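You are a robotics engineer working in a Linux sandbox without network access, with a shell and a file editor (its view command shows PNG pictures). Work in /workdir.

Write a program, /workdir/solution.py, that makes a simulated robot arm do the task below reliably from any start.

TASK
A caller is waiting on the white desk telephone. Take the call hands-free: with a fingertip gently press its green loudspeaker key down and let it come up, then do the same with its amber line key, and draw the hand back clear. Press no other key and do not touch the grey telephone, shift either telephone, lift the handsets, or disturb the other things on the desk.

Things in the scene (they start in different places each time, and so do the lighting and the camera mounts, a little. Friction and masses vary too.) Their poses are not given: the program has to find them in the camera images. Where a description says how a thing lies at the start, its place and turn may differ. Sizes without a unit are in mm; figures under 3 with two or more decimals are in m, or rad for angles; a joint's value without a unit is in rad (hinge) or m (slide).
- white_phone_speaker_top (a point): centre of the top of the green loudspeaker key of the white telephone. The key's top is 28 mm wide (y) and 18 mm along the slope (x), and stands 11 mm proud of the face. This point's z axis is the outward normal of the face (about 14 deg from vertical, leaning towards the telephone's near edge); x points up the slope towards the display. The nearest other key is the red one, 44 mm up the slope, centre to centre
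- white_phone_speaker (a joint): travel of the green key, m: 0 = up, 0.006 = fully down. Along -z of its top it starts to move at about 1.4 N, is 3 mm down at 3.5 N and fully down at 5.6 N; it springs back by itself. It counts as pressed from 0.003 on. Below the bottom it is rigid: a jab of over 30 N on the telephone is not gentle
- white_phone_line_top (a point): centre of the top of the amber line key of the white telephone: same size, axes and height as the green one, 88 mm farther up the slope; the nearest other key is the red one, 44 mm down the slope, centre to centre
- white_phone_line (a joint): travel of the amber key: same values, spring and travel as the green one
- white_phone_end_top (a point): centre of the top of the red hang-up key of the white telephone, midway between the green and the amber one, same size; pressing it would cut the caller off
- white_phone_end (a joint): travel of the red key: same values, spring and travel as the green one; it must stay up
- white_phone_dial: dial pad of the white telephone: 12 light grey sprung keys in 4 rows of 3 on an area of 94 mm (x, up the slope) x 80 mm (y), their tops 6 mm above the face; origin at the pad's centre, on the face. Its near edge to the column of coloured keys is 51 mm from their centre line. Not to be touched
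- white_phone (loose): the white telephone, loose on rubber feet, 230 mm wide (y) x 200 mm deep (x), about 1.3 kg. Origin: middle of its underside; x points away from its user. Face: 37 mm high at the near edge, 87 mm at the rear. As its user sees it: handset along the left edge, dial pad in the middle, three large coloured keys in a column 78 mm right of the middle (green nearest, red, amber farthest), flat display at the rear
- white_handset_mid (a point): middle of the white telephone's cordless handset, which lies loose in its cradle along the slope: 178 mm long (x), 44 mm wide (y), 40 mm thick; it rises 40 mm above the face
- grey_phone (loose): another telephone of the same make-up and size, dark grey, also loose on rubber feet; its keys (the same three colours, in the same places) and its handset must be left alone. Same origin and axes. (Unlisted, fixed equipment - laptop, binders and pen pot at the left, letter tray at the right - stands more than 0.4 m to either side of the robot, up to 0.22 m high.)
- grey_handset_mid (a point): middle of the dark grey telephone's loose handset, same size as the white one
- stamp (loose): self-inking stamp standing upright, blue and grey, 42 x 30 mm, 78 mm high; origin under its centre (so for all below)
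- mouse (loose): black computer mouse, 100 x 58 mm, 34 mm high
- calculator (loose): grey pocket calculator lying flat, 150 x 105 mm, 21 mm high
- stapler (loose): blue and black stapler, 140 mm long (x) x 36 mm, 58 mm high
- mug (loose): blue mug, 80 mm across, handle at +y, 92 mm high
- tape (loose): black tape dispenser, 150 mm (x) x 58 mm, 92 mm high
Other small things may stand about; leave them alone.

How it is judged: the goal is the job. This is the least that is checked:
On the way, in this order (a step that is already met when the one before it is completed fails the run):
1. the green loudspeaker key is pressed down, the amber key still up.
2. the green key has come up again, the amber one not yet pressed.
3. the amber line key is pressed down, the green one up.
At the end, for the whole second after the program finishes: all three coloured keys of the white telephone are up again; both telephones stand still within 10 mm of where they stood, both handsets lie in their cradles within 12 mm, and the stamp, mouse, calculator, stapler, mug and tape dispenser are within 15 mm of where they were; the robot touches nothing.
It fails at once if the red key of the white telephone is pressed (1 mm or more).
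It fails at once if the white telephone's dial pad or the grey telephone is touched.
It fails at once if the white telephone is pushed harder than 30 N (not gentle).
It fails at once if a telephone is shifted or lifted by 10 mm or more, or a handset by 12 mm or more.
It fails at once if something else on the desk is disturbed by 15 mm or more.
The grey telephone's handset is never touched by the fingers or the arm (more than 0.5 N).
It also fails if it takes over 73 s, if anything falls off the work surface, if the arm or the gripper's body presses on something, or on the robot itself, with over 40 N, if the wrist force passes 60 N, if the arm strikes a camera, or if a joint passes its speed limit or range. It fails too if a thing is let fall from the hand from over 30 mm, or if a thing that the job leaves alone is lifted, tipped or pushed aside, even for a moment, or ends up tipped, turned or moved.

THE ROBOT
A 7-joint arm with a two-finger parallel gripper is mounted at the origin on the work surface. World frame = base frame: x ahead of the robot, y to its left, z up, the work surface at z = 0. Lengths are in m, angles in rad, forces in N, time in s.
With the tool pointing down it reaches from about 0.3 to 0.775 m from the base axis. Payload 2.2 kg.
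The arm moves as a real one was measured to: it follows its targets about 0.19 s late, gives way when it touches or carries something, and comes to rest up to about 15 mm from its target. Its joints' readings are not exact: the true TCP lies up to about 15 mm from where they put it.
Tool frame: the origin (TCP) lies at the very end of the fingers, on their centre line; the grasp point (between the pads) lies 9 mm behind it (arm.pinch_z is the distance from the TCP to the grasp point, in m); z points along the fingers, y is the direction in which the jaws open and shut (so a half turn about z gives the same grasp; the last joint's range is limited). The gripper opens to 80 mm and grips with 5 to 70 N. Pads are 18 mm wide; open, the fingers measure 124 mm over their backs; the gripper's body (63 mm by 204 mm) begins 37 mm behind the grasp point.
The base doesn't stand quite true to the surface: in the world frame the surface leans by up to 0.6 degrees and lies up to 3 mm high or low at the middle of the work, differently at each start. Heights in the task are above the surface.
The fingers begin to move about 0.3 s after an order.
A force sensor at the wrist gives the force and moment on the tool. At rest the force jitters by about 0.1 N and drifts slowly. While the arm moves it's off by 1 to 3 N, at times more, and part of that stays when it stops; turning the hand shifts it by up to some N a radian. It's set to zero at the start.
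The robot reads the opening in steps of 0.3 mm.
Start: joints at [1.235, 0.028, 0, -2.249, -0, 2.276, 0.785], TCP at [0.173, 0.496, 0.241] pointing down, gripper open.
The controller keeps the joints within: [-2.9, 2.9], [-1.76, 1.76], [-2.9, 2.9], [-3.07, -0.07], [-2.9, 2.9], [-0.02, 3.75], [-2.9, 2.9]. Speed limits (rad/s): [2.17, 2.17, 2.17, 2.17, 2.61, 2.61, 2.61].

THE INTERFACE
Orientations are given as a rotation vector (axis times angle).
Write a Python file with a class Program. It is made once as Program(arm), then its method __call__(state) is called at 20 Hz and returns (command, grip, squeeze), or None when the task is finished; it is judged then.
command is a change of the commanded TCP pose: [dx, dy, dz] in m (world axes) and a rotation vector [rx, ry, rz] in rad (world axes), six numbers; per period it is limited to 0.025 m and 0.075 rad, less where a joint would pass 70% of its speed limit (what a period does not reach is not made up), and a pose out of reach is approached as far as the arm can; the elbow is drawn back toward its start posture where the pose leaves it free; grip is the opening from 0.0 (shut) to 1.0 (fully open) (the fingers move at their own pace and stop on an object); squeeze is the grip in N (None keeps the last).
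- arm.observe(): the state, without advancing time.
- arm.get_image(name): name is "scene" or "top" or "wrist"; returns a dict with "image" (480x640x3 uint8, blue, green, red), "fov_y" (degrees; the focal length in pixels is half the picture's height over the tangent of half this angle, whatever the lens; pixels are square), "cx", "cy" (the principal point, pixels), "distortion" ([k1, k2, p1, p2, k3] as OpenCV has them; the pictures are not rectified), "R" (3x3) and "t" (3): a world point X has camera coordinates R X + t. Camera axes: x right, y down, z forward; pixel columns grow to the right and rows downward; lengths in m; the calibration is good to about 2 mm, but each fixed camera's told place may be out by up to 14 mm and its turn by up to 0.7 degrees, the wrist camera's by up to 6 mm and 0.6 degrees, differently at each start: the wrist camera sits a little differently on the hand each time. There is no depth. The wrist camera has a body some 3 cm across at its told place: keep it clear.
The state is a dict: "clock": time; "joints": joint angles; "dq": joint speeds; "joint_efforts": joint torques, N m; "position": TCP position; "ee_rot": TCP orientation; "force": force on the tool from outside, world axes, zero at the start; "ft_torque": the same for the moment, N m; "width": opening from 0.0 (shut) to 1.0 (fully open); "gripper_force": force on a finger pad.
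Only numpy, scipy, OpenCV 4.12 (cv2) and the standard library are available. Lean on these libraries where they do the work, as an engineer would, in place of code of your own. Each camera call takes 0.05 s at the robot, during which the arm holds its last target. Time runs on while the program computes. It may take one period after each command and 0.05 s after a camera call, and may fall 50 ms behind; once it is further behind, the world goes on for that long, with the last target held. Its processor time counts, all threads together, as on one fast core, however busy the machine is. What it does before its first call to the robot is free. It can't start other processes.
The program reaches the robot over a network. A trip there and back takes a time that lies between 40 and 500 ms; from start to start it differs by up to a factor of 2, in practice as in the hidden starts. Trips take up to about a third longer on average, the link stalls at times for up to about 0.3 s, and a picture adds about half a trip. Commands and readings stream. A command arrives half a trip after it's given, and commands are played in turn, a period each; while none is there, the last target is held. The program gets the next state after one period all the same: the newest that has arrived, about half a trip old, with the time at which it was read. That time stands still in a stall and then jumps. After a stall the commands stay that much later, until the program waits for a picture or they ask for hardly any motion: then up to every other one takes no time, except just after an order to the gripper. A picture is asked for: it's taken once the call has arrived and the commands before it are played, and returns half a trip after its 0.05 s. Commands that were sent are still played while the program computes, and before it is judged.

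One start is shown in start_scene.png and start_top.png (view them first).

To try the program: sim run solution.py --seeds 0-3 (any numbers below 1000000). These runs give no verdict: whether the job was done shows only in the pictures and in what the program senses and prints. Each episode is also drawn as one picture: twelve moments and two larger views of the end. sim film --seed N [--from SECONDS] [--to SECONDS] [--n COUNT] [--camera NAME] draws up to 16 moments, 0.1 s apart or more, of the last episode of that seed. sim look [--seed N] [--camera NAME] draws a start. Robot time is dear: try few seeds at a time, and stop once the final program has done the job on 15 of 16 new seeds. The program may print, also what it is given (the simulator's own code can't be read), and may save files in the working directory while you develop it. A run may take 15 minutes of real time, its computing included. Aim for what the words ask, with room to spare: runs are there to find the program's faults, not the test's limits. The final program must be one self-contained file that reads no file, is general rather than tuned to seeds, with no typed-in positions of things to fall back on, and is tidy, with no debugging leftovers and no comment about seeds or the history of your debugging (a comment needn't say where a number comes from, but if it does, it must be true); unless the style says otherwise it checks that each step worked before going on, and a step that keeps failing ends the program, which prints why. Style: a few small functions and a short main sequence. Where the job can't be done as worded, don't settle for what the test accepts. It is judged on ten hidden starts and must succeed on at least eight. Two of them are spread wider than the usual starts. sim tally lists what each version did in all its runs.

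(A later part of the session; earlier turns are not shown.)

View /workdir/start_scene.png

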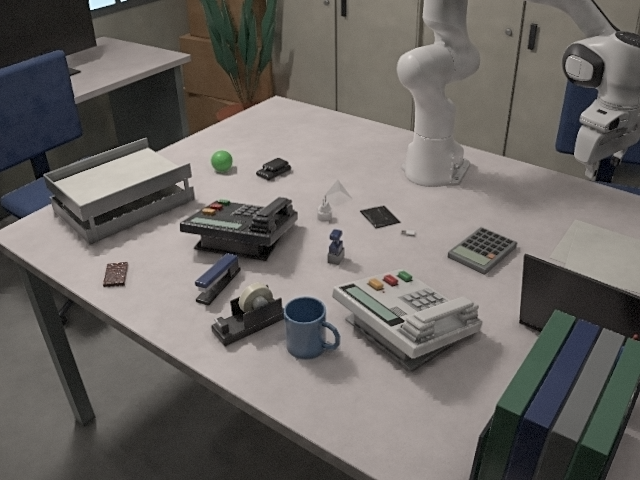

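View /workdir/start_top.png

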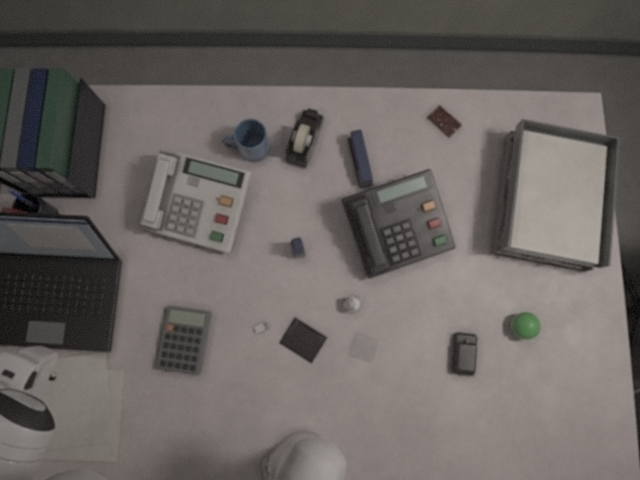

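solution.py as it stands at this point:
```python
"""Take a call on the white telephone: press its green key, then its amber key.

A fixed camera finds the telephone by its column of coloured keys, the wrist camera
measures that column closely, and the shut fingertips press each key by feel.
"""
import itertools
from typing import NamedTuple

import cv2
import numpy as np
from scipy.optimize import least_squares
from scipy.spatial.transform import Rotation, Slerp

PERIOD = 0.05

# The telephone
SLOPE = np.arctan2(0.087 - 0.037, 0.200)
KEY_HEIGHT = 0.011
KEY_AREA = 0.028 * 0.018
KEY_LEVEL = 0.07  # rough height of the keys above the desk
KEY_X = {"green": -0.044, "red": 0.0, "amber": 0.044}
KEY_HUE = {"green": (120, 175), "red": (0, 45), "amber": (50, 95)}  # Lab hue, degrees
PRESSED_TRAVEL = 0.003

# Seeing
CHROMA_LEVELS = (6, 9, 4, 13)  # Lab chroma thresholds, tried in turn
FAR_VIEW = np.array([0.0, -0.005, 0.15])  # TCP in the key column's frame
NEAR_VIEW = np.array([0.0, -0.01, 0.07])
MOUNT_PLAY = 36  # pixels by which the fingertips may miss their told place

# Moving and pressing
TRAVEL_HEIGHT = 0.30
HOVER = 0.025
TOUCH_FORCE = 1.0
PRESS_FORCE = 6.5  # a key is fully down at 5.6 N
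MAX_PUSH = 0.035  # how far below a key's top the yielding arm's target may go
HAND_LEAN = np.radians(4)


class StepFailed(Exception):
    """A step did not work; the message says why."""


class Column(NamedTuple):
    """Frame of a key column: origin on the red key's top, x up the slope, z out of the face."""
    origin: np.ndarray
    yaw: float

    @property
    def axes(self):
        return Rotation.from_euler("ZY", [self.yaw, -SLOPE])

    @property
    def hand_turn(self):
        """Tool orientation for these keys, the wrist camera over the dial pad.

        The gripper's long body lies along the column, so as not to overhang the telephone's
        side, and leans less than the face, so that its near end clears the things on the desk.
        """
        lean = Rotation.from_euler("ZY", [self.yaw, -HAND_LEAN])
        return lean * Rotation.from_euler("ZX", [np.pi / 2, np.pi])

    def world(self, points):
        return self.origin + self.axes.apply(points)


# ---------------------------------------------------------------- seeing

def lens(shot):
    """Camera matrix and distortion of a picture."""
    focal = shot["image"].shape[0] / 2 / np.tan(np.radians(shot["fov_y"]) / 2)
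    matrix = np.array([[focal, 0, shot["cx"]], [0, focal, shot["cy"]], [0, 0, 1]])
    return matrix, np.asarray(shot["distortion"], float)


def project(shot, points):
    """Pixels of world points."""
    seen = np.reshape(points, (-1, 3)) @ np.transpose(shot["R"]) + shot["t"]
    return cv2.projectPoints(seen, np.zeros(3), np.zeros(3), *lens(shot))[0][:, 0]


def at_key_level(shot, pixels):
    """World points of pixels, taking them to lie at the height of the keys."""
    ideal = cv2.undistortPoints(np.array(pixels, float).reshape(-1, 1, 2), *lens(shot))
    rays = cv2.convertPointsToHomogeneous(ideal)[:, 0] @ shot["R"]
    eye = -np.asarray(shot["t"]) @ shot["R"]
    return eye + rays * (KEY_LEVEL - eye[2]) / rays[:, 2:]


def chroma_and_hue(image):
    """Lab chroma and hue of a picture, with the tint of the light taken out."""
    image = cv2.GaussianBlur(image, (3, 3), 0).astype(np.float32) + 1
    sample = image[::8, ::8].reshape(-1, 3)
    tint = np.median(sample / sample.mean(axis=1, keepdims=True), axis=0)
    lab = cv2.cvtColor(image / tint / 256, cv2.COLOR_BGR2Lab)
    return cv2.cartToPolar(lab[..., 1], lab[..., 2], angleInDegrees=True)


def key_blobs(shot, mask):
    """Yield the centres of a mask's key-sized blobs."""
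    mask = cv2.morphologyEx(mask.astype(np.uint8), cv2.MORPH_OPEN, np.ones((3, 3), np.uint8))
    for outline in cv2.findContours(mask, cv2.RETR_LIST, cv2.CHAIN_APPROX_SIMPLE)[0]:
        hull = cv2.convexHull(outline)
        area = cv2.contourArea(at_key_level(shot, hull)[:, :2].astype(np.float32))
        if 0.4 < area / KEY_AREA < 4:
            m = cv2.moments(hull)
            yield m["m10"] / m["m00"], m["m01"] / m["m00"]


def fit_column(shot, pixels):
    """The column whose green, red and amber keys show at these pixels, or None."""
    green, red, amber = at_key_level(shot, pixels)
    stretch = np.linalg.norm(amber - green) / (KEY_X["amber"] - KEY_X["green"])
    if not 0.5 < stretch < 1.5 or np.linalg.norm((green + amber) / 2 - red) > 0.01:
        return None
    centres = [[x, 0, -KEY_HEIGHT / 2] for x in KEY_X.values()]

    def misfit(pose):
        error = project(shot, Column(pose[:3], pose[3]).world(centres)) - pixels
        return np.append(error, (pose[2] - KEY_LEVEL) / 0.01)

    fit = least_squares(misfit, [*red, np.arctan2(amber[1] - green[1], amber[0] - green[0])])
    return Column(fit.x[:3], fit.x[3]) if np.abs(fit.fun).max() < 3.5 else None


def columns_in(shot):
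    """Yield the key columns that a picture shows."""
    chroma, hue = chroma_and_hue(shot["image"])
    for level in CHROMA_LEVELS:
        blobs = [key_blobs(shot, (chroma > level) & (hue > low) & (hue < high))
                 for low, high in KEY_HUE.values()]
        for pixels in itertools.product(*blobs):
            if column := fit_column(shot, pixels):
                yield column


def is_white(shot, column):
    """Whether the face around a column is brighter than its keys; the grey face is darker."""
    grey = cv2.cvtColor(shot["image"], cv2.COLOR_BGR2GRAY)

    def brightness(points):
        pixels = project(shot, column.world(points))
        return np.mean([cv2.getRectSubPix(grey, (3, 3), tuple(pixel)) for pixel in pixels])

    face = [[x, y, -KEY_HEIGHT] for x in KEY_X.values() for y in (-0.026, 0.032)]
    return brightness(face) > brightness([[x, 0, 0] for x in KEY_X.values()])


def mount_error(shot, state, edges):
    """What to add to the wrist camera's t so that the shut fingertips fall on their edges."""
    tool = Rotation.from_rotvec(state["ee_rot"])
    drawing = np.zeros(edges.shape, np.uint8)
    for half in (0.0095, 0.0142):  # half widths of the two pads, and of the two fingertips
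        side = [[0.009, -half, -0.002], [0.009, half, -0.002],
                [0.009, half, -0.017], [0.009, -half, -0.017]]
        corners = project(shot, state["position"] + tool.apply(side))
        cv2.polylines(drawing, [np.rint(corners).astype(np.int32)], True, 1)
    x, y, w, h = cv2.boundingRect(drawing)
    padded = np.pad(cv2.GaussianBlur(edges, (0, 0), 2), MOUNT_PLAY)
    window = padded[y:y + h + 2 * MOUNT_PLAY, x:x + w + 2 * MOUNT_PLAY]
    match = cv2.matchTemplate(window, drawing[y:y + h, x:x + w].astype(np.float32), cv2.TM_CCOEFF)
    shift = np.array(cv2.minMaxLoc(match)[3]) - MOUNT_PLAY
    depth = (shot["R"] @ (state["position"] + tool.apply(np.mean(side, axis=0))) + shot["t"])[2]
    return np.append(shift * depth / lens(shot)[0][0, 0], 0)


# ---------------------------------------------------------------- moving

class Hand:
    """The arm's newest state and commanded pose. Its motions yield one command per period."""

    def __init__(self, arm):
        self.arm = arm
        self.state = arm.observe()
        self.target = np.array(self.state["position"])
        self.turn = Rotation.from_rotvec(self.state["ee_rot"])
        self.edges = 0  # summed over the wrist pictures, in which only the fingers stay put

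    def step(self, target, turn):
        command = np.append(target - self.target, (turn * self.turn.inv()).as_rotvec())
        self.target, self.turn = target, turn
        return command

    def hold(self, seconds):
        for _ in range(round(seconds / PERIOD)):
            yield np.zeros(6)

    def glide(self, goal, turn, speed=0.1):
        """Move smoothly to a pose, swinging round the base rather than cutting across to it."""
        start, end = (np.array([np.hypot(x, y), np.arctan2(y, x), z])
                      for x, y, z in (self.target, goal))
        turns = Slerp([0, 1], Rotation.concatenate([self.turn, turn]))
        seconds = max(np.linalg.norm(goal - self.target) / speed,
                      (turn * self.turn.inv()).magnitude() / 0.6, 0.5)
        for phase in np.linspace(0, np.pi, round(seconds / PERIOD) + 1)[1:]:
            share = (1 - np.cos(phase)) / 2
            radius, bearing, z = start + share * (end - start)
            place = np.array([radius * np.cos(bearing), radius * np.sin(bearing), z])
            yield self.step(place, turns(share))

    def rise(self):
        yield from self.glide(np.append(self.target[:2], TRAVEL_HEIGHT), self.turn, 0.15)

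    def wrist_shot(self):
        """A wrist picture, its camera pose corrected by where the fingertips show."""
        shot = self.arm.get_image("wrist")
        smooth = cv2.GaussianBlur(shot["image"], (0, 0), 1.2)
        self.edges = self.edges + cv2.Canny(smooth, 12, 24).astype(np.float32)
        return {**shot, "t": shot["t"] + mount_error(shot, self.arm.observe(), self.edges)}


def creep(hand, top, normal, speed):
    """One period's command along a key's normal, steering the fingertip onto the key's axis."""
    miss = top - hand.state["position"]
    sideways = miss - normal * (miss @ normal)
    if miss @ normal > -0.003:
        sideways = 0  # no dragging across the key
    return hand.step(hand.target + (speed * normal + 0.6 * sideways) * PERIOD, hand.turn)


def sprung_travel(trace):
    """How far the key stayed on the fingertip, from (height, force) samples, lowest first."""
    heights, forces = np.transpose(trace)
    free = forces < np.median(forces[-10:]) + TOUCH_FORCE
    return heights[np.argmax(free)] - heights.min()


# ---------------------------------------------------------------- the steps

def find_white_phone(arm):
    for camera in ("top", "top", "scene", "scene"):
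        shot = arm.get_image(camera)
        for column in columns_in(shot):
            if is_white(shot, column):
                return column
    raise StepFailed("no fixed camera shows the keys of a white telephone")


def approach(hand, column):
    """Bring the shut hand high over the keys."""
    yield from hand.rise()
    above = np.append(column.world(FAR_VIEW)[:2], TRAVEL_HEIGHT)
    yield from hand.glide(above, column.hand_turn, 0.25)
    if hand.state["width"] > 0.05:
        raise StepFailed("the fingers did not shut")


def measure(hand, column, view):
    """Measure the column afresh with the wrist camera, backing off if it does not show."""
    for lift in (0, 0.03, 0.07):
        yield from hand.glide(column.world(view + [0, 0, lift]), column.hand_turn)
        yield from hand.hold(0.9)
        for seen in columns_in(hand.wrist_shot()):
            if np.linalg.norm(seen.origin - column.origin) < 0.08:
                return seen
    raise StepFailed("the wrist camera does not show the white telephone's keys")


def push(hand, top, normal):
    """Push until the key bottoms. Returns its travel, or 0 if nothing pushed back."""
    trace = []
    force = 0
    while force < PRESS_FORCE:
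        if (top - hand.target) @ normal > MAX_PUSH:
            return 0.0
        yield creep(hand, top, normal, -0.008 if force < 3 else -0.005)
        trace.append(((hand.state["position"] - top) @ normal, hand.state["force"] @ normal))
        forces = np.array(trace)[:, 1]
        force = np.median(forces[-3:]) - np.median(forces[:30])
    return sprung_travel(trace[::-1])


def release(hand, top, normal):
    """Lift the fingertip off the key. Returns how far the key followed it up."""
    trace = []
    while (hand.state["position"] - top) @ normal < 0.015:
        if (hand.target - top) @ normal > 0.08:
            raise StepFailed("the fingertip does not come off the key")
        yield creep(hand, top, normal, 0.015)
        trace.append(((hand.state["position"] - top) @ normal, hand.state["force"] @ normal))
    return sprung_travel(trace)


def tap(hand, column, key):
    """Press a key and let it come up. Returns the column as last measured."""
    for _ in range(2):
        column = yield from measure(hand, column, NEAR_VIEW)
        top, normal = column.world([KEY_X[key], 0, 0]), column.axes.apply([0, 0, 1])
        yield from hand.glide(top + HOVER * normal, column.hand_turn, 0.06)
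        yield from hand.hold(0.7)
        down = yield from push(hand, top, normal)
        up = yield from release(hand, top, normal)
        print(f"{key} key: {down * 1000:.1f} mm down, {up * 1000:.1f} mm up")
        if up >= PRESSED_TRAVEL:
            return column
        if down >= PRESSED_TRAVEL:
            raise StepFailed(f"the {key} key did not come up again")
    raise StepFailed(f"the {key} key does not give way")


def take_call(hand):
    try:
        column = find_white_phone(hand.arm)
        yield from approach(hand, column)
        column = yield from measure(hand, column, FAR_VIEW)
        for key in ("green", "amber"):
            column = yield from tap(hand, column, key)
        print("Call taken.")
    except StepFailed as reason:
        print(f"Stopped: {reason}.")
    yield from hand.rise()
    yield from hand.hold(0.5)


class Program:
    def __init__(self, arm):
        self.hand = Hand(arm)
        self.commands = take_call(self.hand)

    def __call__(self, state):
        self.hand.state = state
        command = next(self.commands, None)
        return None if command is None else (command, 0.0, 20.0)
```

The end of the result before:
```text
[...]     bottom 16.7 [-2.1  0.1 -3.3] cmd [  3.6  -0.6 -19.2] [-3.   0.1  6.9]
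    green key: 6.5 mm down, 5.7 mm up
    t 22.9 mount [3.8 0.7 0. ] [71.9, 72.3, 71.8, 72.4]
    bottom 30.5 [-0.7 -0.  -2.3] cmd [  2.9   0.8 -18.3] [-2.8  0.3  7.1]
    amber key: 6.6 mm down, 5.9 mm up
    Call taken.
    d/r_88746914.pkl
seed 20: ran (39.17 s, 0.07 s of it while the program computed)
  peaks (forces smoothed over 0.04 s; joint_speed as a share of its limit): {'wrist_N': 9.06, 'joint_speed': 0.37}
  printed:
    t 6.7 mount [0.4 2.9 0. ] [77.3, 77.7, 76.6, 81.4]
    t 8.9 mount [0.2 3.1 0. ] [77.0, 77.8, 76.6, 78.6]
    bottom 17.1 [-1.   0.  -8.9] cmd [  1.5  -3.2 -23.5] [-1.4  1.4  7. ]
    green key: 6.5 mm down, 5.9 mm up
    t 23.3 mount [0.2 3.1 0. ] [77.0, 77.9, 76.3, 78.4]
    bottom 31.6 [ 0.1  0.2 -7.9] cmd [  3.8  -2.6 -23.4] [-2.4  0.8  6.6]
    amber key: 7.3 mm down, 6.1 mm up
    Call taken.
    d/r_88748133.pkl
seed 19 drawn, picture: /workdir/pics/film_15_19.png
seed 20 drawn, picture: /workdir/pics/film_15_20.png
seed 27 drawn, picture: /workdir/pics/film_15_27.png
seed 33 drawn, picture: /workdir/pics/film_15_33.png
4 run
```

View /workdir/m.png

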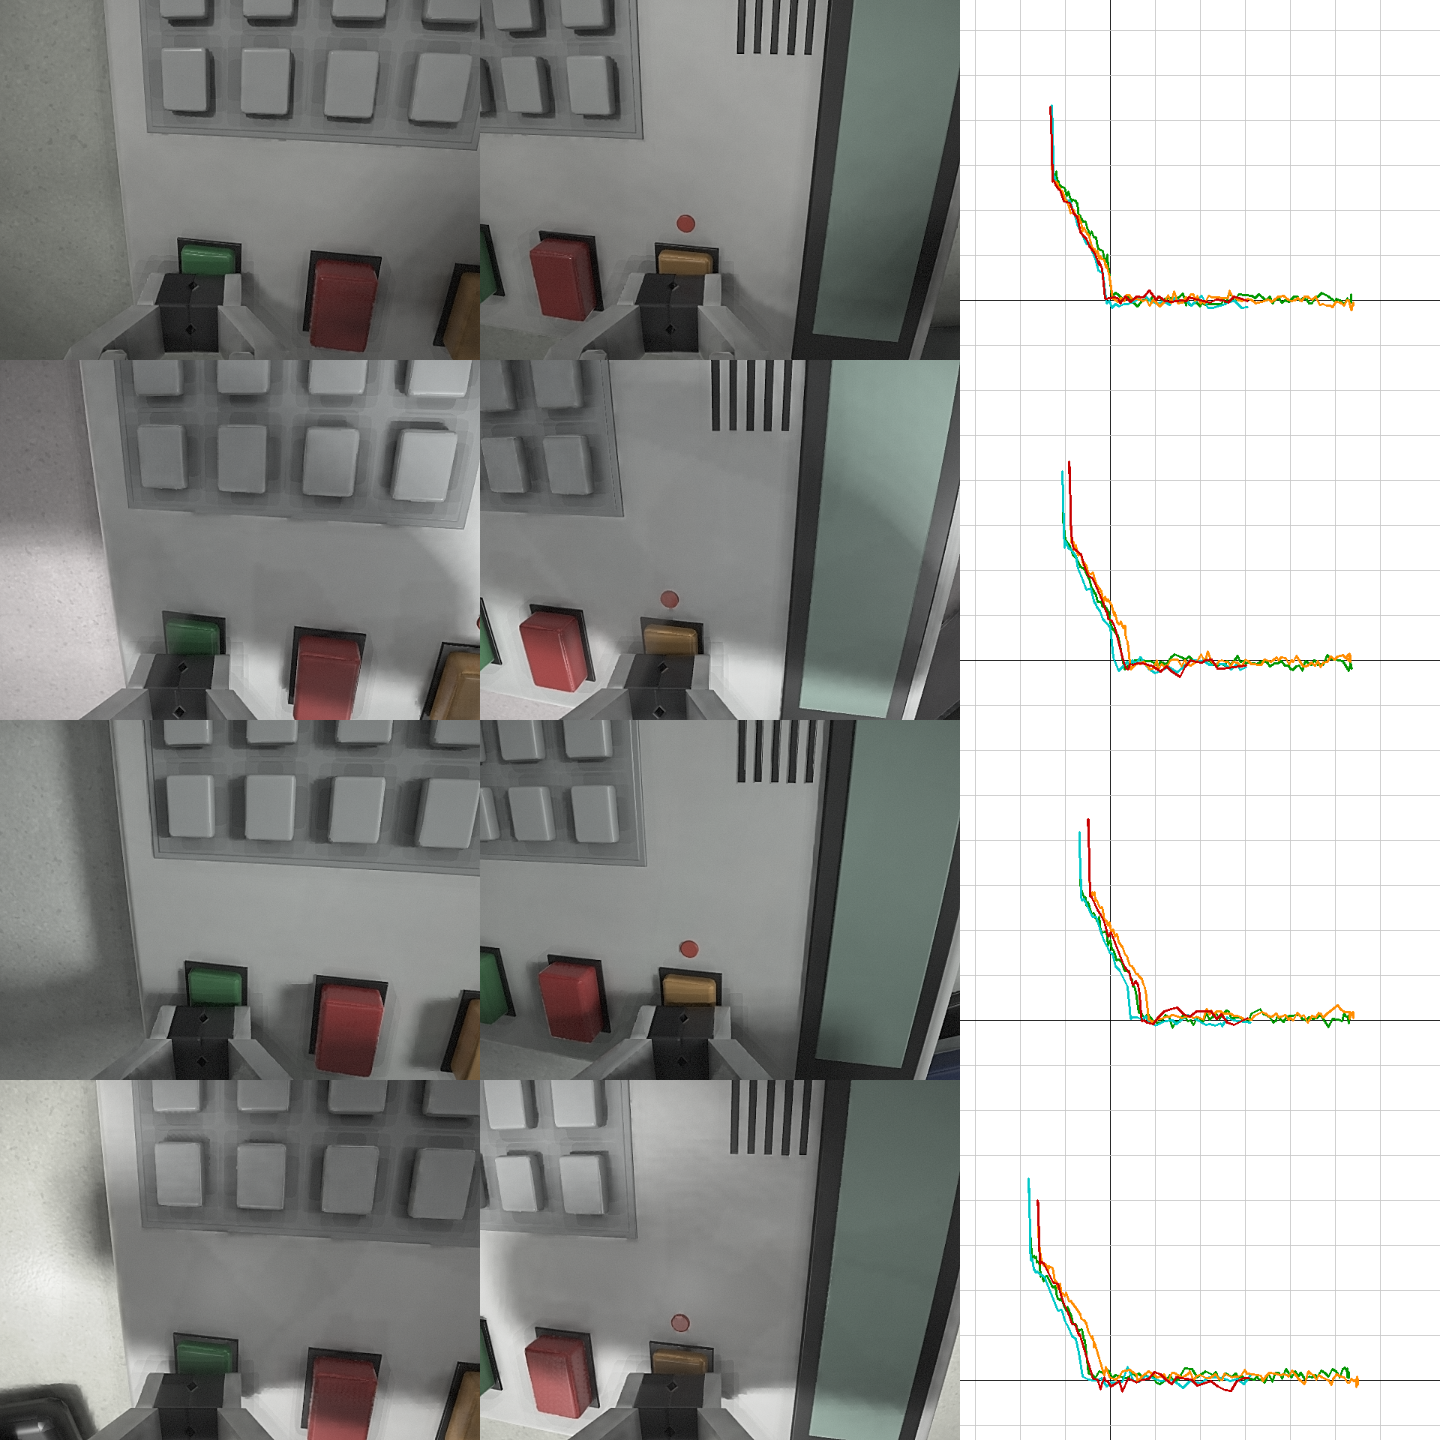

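```bash
cd /workdir; sed -i 's/^MAX_PUSH = 0.035/MAX_PUSH = 0.04/' solution.py; grep -n "hand_turn\|MAX_PUSH\|POINT_DOWN" solution.py; sim run solution.py --seeds 1000-1007
```

```text
36:MAX_PUSH = 0.04  # how far below a key's top the yielding arm's target may go
54:    def hand_turn(self):
243:    yield from hand.glide(above, column.hand_turn, 0.25)
251:        yield from hand.glide(column.world(view + [0, 0, lift]), column.hand_turn)
264:        if (top - hand.target) @ normal > MAX_PUSH:
289:        yield from hand.glide(top + HOVER * normal, column.hand_turn, 0.06)
seed 1000: ran (37.83 s, 0.07 s of it while the program computed)
  peaks (forces smoothed over 0.04 s; joint_speed as a share of its limit): {'wrist_N': 9.37, 'joint_speed': 0.31}
  printed:
    green key: 6.7 mm down, 6.6 mm up
    amber key: 7.3 mm down, 5.9 mm up
    Call taken.
seed 1001: ran (36.72 s, 0.07 s of it while the program computed)
  peaks (forces smoothed over 0.04 s; joint_speed as a share of its limit): {'wrist_N': 8.68, 'joint_speed': 0.51}
  printed:
    green key: 6.4 mm down, 5.7 mm up
    amber key: 6.2 mm down, 6.0 mm up
    Call taken.
seed 1002: ran (39.01 s, 0.07 s of it while the program computed)
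  peaks (forces smoothed over 0.04 s; joint_speed as a share of its limit): {'wrist_N': 8.58, 'joint_speed': 0.28}
  printed:
    green key: 6.4 mm down, 5.7 mm up
    amber key: 6.6 mm down, 5.8 mm up
    Call taken.
seed 1003: ran (36.12 s, 0.07 s of it while the program computed)
  peaks (forces smoothed over 0.04 s; joint_speed as a share of its limit): {'wrist_N': 9.1, 'joint_speed': 0.34}
  printed:
    green key: 6.8 mm down, 5.8 mm up
    amber key: 6.1 mm down, 5.7 mm up
    Call taken.
seed 1004: ran (39.6 s, 0.07 s of it while the program computed)
  peaks (forces smoothed over 0.04 s; joint_speed as a share of its limit): {'wrist_N': 9.67, 'joint_speed': 0.22}
  printed:
    green key: 6.6 mm down, 6.0 mm up
    amber key: 6.3 mm down, 6.2 mm up
    Call taken.
seed 1005: ran (39.32 s, 0.07 s of it while the program computed)
  peaks (forces smoothed over 0.04 s; joint_speed as a share of its limit): {'wrist_N': 10.08, 'joint_speed': 0.52}
  printed:
    green key: 6.8 mm down, 5.6 mm up
    amber key: 6.3 mm down, 5.7 mm up
    Call taken.
seed 1006: ran (36.39 s, 0.07 s of it while the program computed)
  peaks (forces smoothed over 0.04 s; joint_speed as a share of its limit): {'wrist_N': 9.59, 'joint_speed': 0.29}
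  printed:
    green key: 6.6 mm down, 5.6 mm up
    amber key: 6.4 mm down, 5.7 mm up
    Call taken.
seed 1007: ran (38.4 s, 0.07 s of it while the program computed)
  peaks (forces smoothed over 0.04 s; joint_speed as a share of its limit): {'wrist_N': 9.12, 'joint_speed': 0.41}
  printed:
    green key: 6.6 mm down, 6.4 mm up
    amber key: 7.0 mm down, 6.1 mm up
    Call taken.
seed 1000 drawn, picture: /workdir/pics/film_23_1000.png
seed 1001 drawn, picture: /workdir/pics/film_23_1001.png
seed 1002 drawn, picture: /workdir/pics/film_23_1002.png
seed 1003 drawn, picture: /workdir/pics/film_23_1003.png
seed 1004 drawn, picture: /workdir/pics/film_23_1004.png
seed 1005 drawn, picture: /workdir/pics/film_23_1005.png
seed 1006 drawn, picture: /workdir/pics/film_23_1006.png
seed 1007 drawn, picture: /workdir/pics/film_23_1007.png
8 run
```

View /workdir/pics/film_23_1005.png

```bash
cd /workdir; cat > t7.py <<'E'
import sys,subprocess,glob,cv2,numpy as np
T=[]
for s in range(int(sys.argv[1]),int(sys.argv[1])+8):
    a=cv2.imread(subprocess.check_output(f'sim look --seed {s} --camera top',shell=True,text=True).split()[-1])
    b=cv2.imread(glob.glob(f'pics/film_*_{s}.png')[0])[675:,600:]
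    a=cv2.resize(a,(600,450),interpolation=cv2.INTER_AREA)
    T.append(np.hstack([b[60:410,70:550],cv2.convertScaleAbs(cv2.absdiff(a,b),alpha=4)[60:410,70:550]]))
cv2.imwrite('m.png',np.vstack([np.hstack(T[i:i+2]) for i in range(0,8,2)]))
E
python3 t7.py 1000
```

View /workdir/m.png

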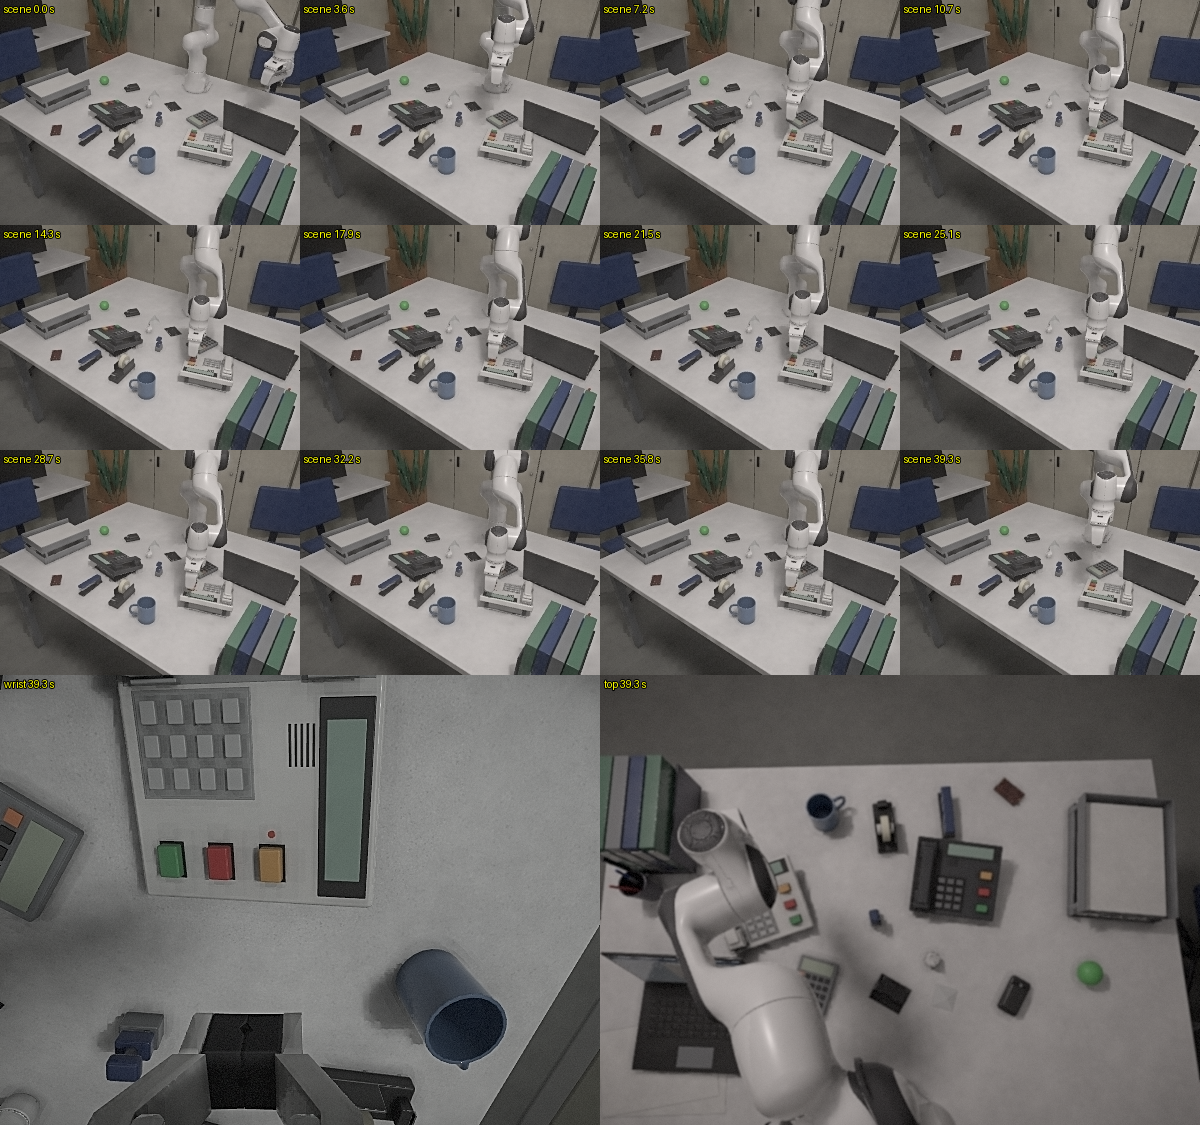

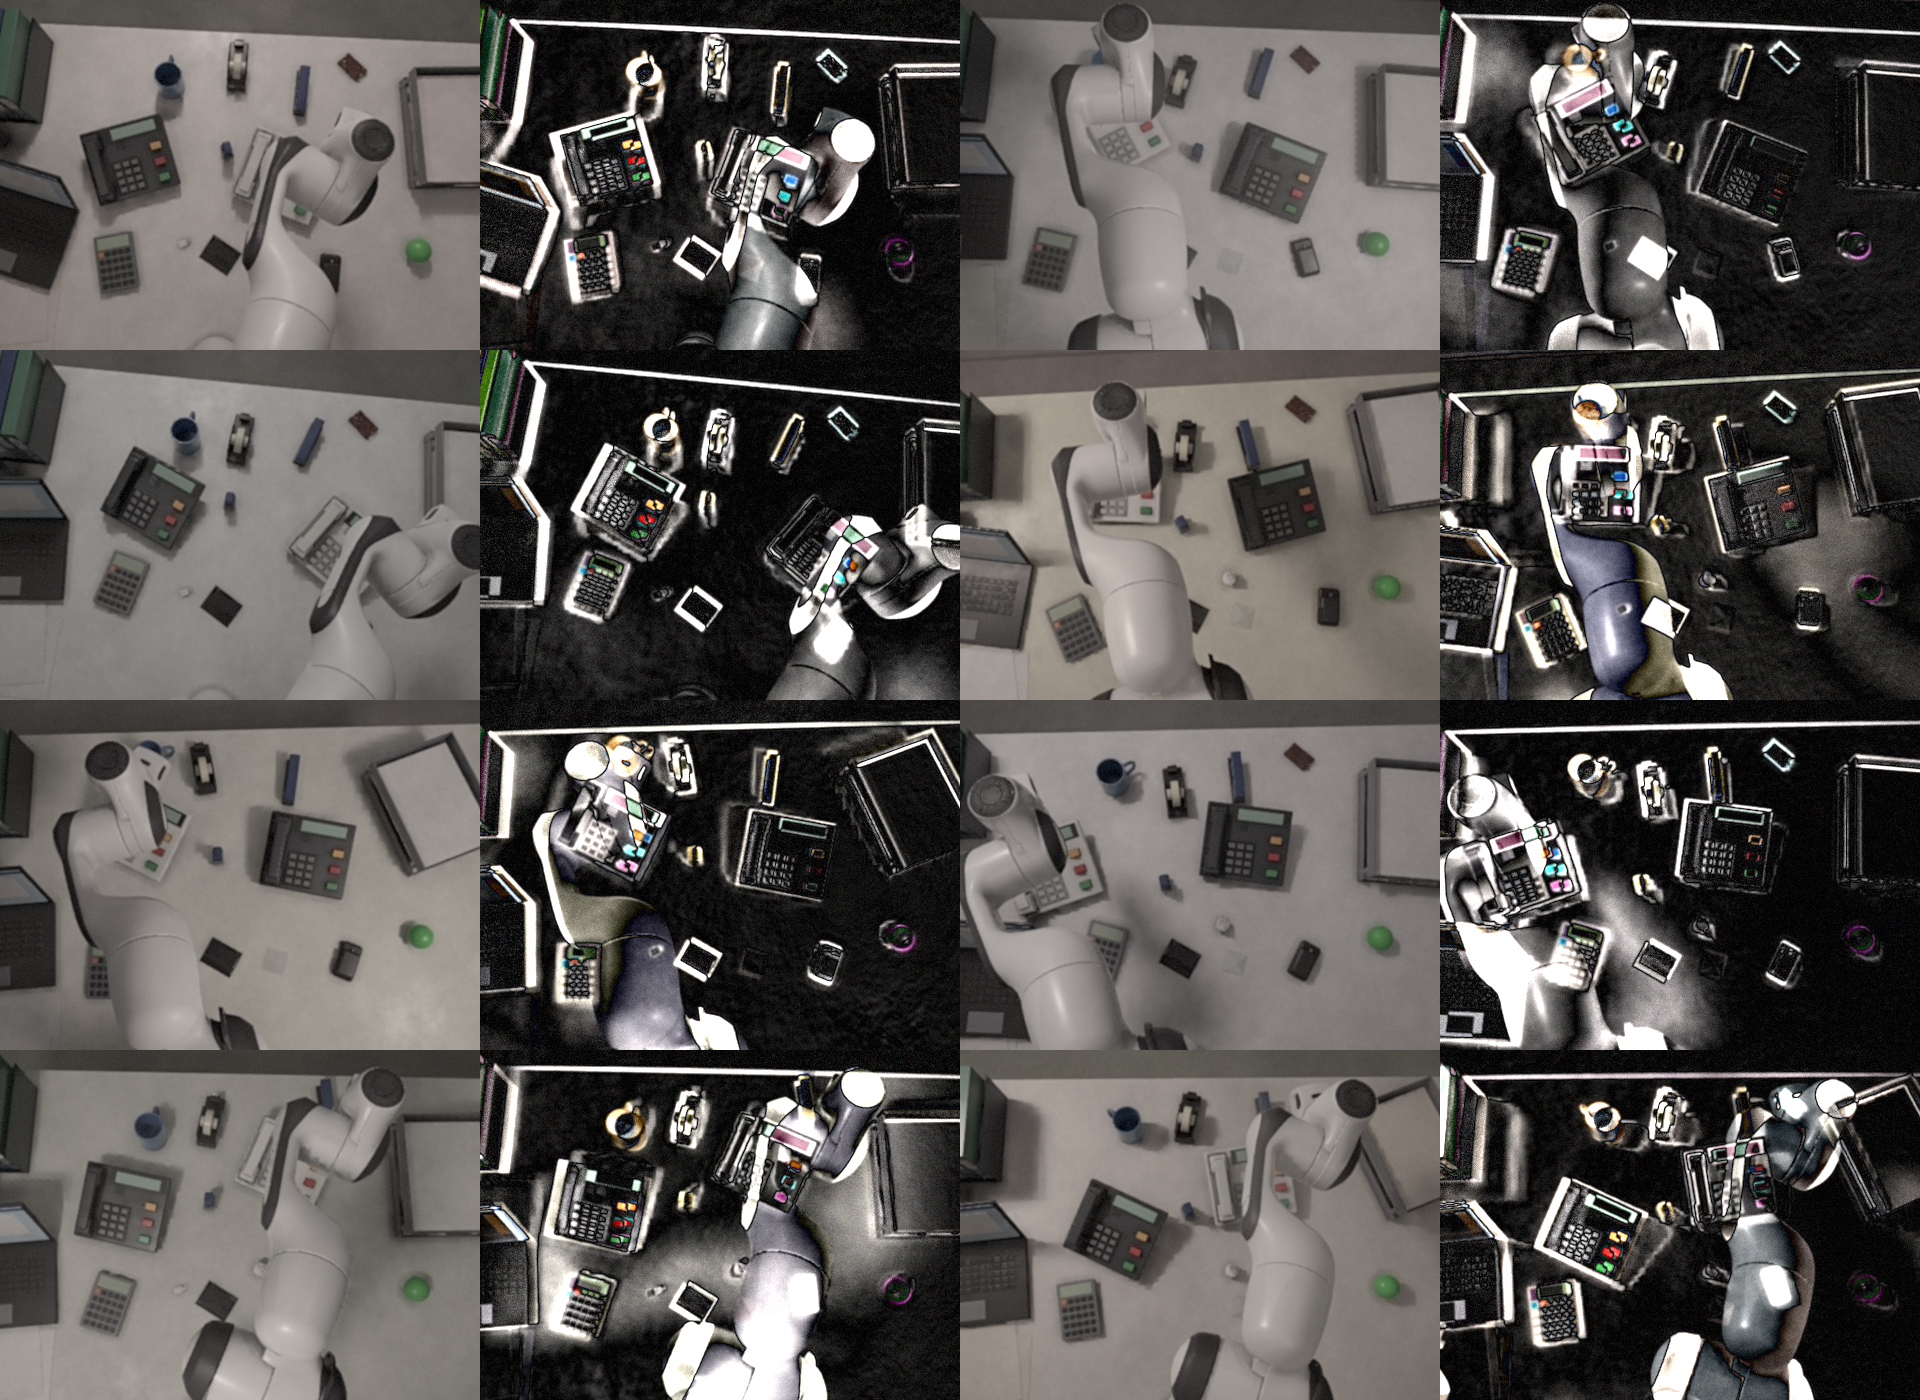

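```bash
cd /workdir; ls pics/film_*_1015.png 2>/dev/null || sim run solution.py --seeds 1008-1015 | grep -v drawn; cat > t7.py <<'E'
import glob,cv2,numpy as np
T=[];W=[]
for s in range(1000,1016):
    f=cv2.imread(glob.glob(f'pics/film_*_{s}.png')[0])
    a,b=f[:225,:300],f[450:675,900:]
    T.append(cv2.resize(cv2.convertScaleAbs(cv2.absdiff(a,b),alpha=3),(480,360)))
    W.append(cv2.resize(f[675:,:600],(480,360),interpolation=cv2.INTER_AREA))
for n,X in(('m',T),('m2',W)): cv2.imwrite(n+'.png',np.vstack([np.hstack(X[i:i+4]) for i in range(0,16,4)]))
E
python3 t7.py; sim tally
```

View /workdir/m.png

View /workdir/m2.png

```text
seed 1008: ran (39.98 s, 0.09 s of it while the program computed)
  peaks (forces smoothed over 0.04 s; joint_speed as a share of its limit): {'wrist_N': 9.06, 'joint_speed': 0.5}
  printed:
    green key: 6.6 mm down, 6.6 mm up
    amber key: 6.4 mm down, 6.4 mm up
    Call taken.
seed 1009: ran (36.77 s, 0.08 s of it while the program computed)
  peaks (forces smoothed over 0.04 s; joint_speed as a share of its limit): {'wrist_N': 9.28, 'joint_speed': 0.28}
  printed:
    green key: 6.8 mm down, 6.0 mm up
    amber key: 6.6 mm down, 5.8 mm up
    Call taken.
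seed 1010: ran (37.04 s, 0.08 s of it while the program computed)
  peaks (forces smoothed over 0.04 s; joint_speed as a share of its limit): {'wrist_N': 9.47, 'joint_speed': 0.43}
  printed:
    green key: 6.4 mm down, 6.4 mm up
    amber key: 6.9 mm down, 6.7 mm up
    Call taken.
seed 1011: ran (38.28 s, 0.09 s of it while the program computed)
  peaks (forces smoothed over 0.04 s; joint_speed as a share of its limit): {'wrist_N': 9.43, 'joint_speed': 0.28}
  printed:
    green key: 6.7 mm down, 5.7 mm up
    amber key: 6.5 mm down, 5.9 mm up
    Call taken.
seed 1012: ran (36.59 s, 0.07 s of it while the program computed)
  peaks (forces smoothed over 0.04 s; joint_speed as a share of its limit): {'wrist_N': 9.98, 'joint_speed': 0.48}
  printed:
    green key: 6.4 mm down, 5.7 mm up
    amber key: 6.5 mm down, 5.8 mm up
    Call taken.
seed 1013: ran (36.36 s, 0.07 s of it while the program computed)
  peaks (forces smoothed over 0.04 s; joint_speed as a share of its limit): {'wrist_N': 8.17, 'joint_speed': 0.32}
  printed:
    green key: 6.5 mm down, 5.9 mm up
    amber key: 6.4 mm down, 5.9 mm up
    Call taken.
seed 1014: ran (38.77 s, 0.07 s of it while the program computed)
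  peaks (forces smoothed over 0.04 s; joint_speed as a share of its limit): {'wrist_N': 9.32, 'joint_speed': 0.45}
  printed:
    green key: 6.5 mm down, 6.3 mm up
    amber key: 6.5 mm down, 6.3 mm up
    Call taken.
seed 1015: ran (37.75 s, 0.06 s of it while the program computed)
  peaks (forces smoothed over 0.04 s; joint_speed as a share of its limit): {'wrist_N': 8.49, 'joint_speed': 0.32}
  printed:
    green key: 6.7 mm down, 5.7 mm up
    amber key: 6.6 mm down, 5.8 mm up
    Call taken.
8 run
version 1, probe.py: 4 runs, on seeds 0-3; peak wrist force 0 N, highest fall 0 mm, largest shift of a thing to be left alone 0 mm
version 2, probe.py: 3 runs, on seeds 0-2; peak wrist force 11 N, highest fall 0 mm, largest shift of a thing to be left alone 0 mm
version 3, dbg.py: 4 runs, on seeds 3-6; peak wrist force 11 N, highest fall 0 mm, largest shift of a thing to be left alone 0 mm
version 4, dbg.py: 4 runs, on seeds 19-20,27,33; peak wrist force 9 N, highest fall 0 mm, largest shift of a thing to be left alone 0 mm
version 5, solution.py as it stands: 16 runs, on seeds 1000-1015; peak wrist force 10 N, highest fall 0 mm, largest shift of a thing to be left alone 0 mm
```

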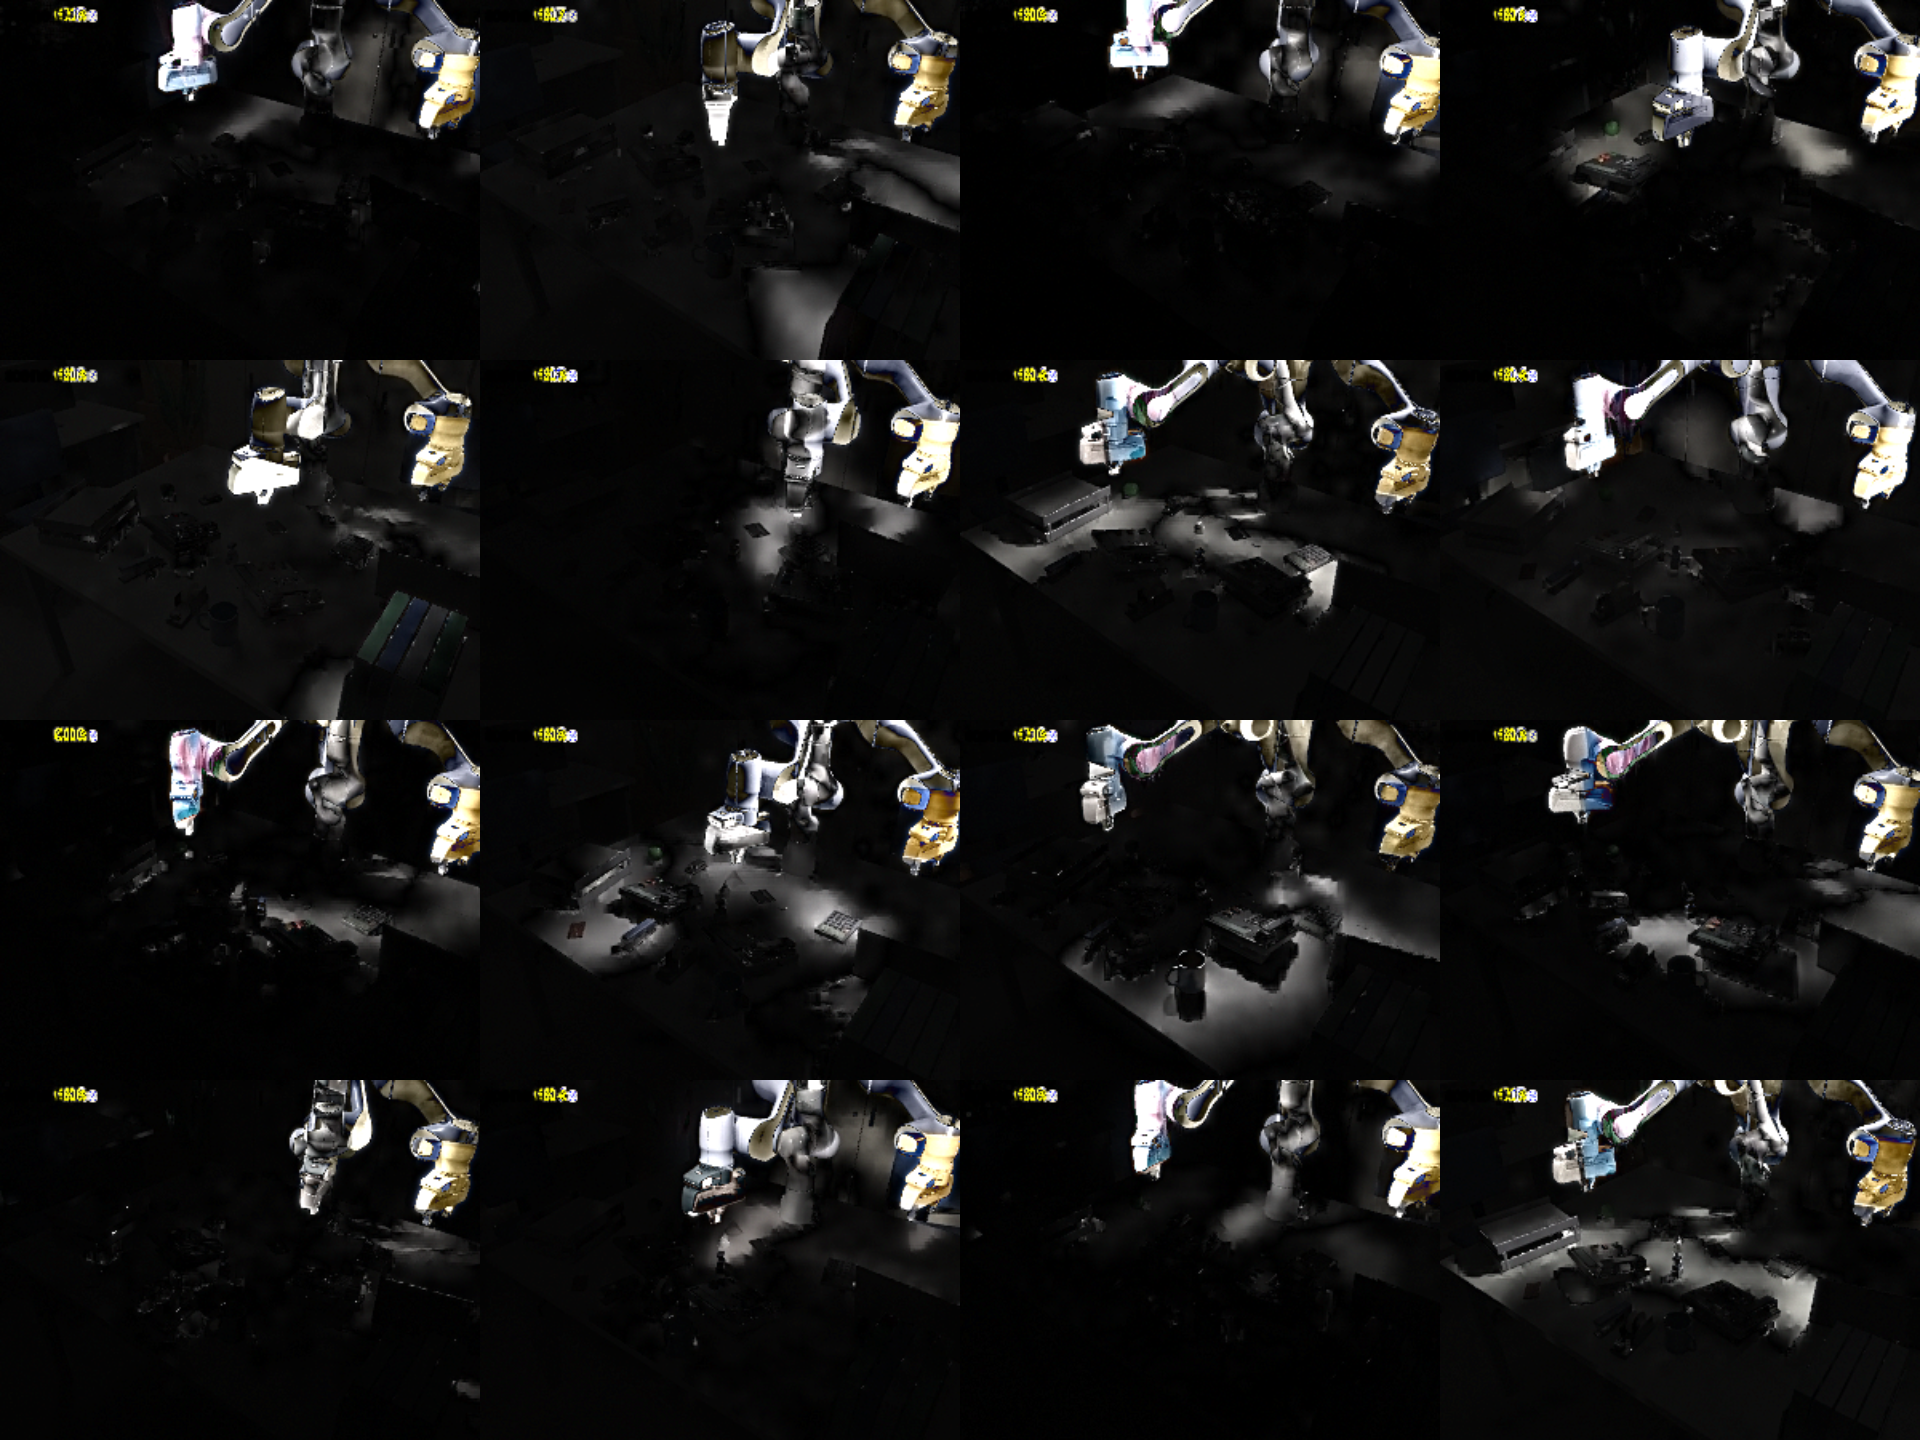

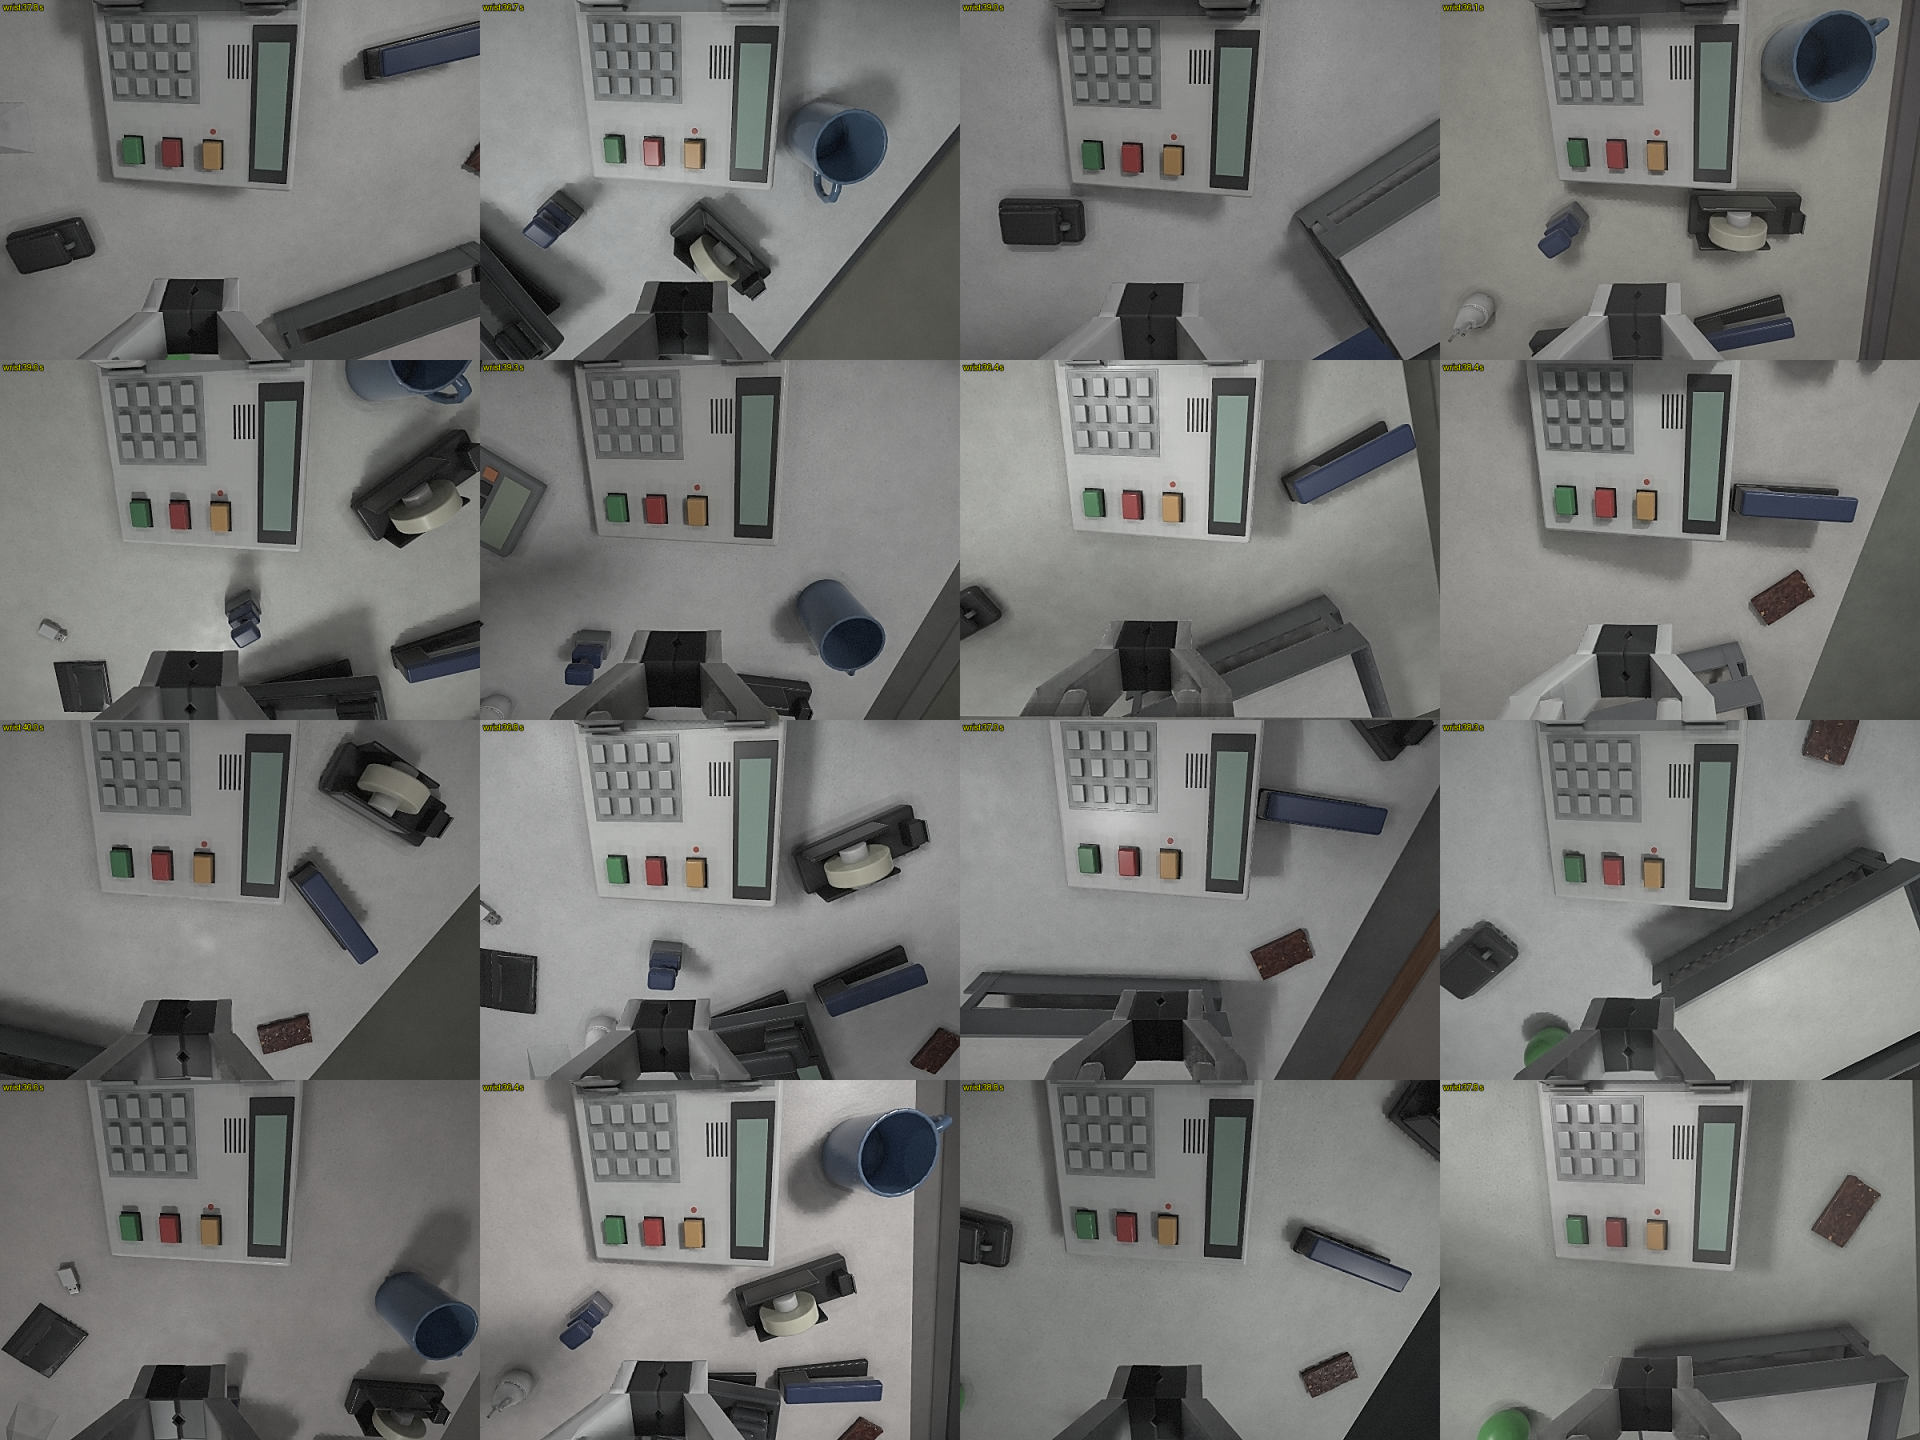

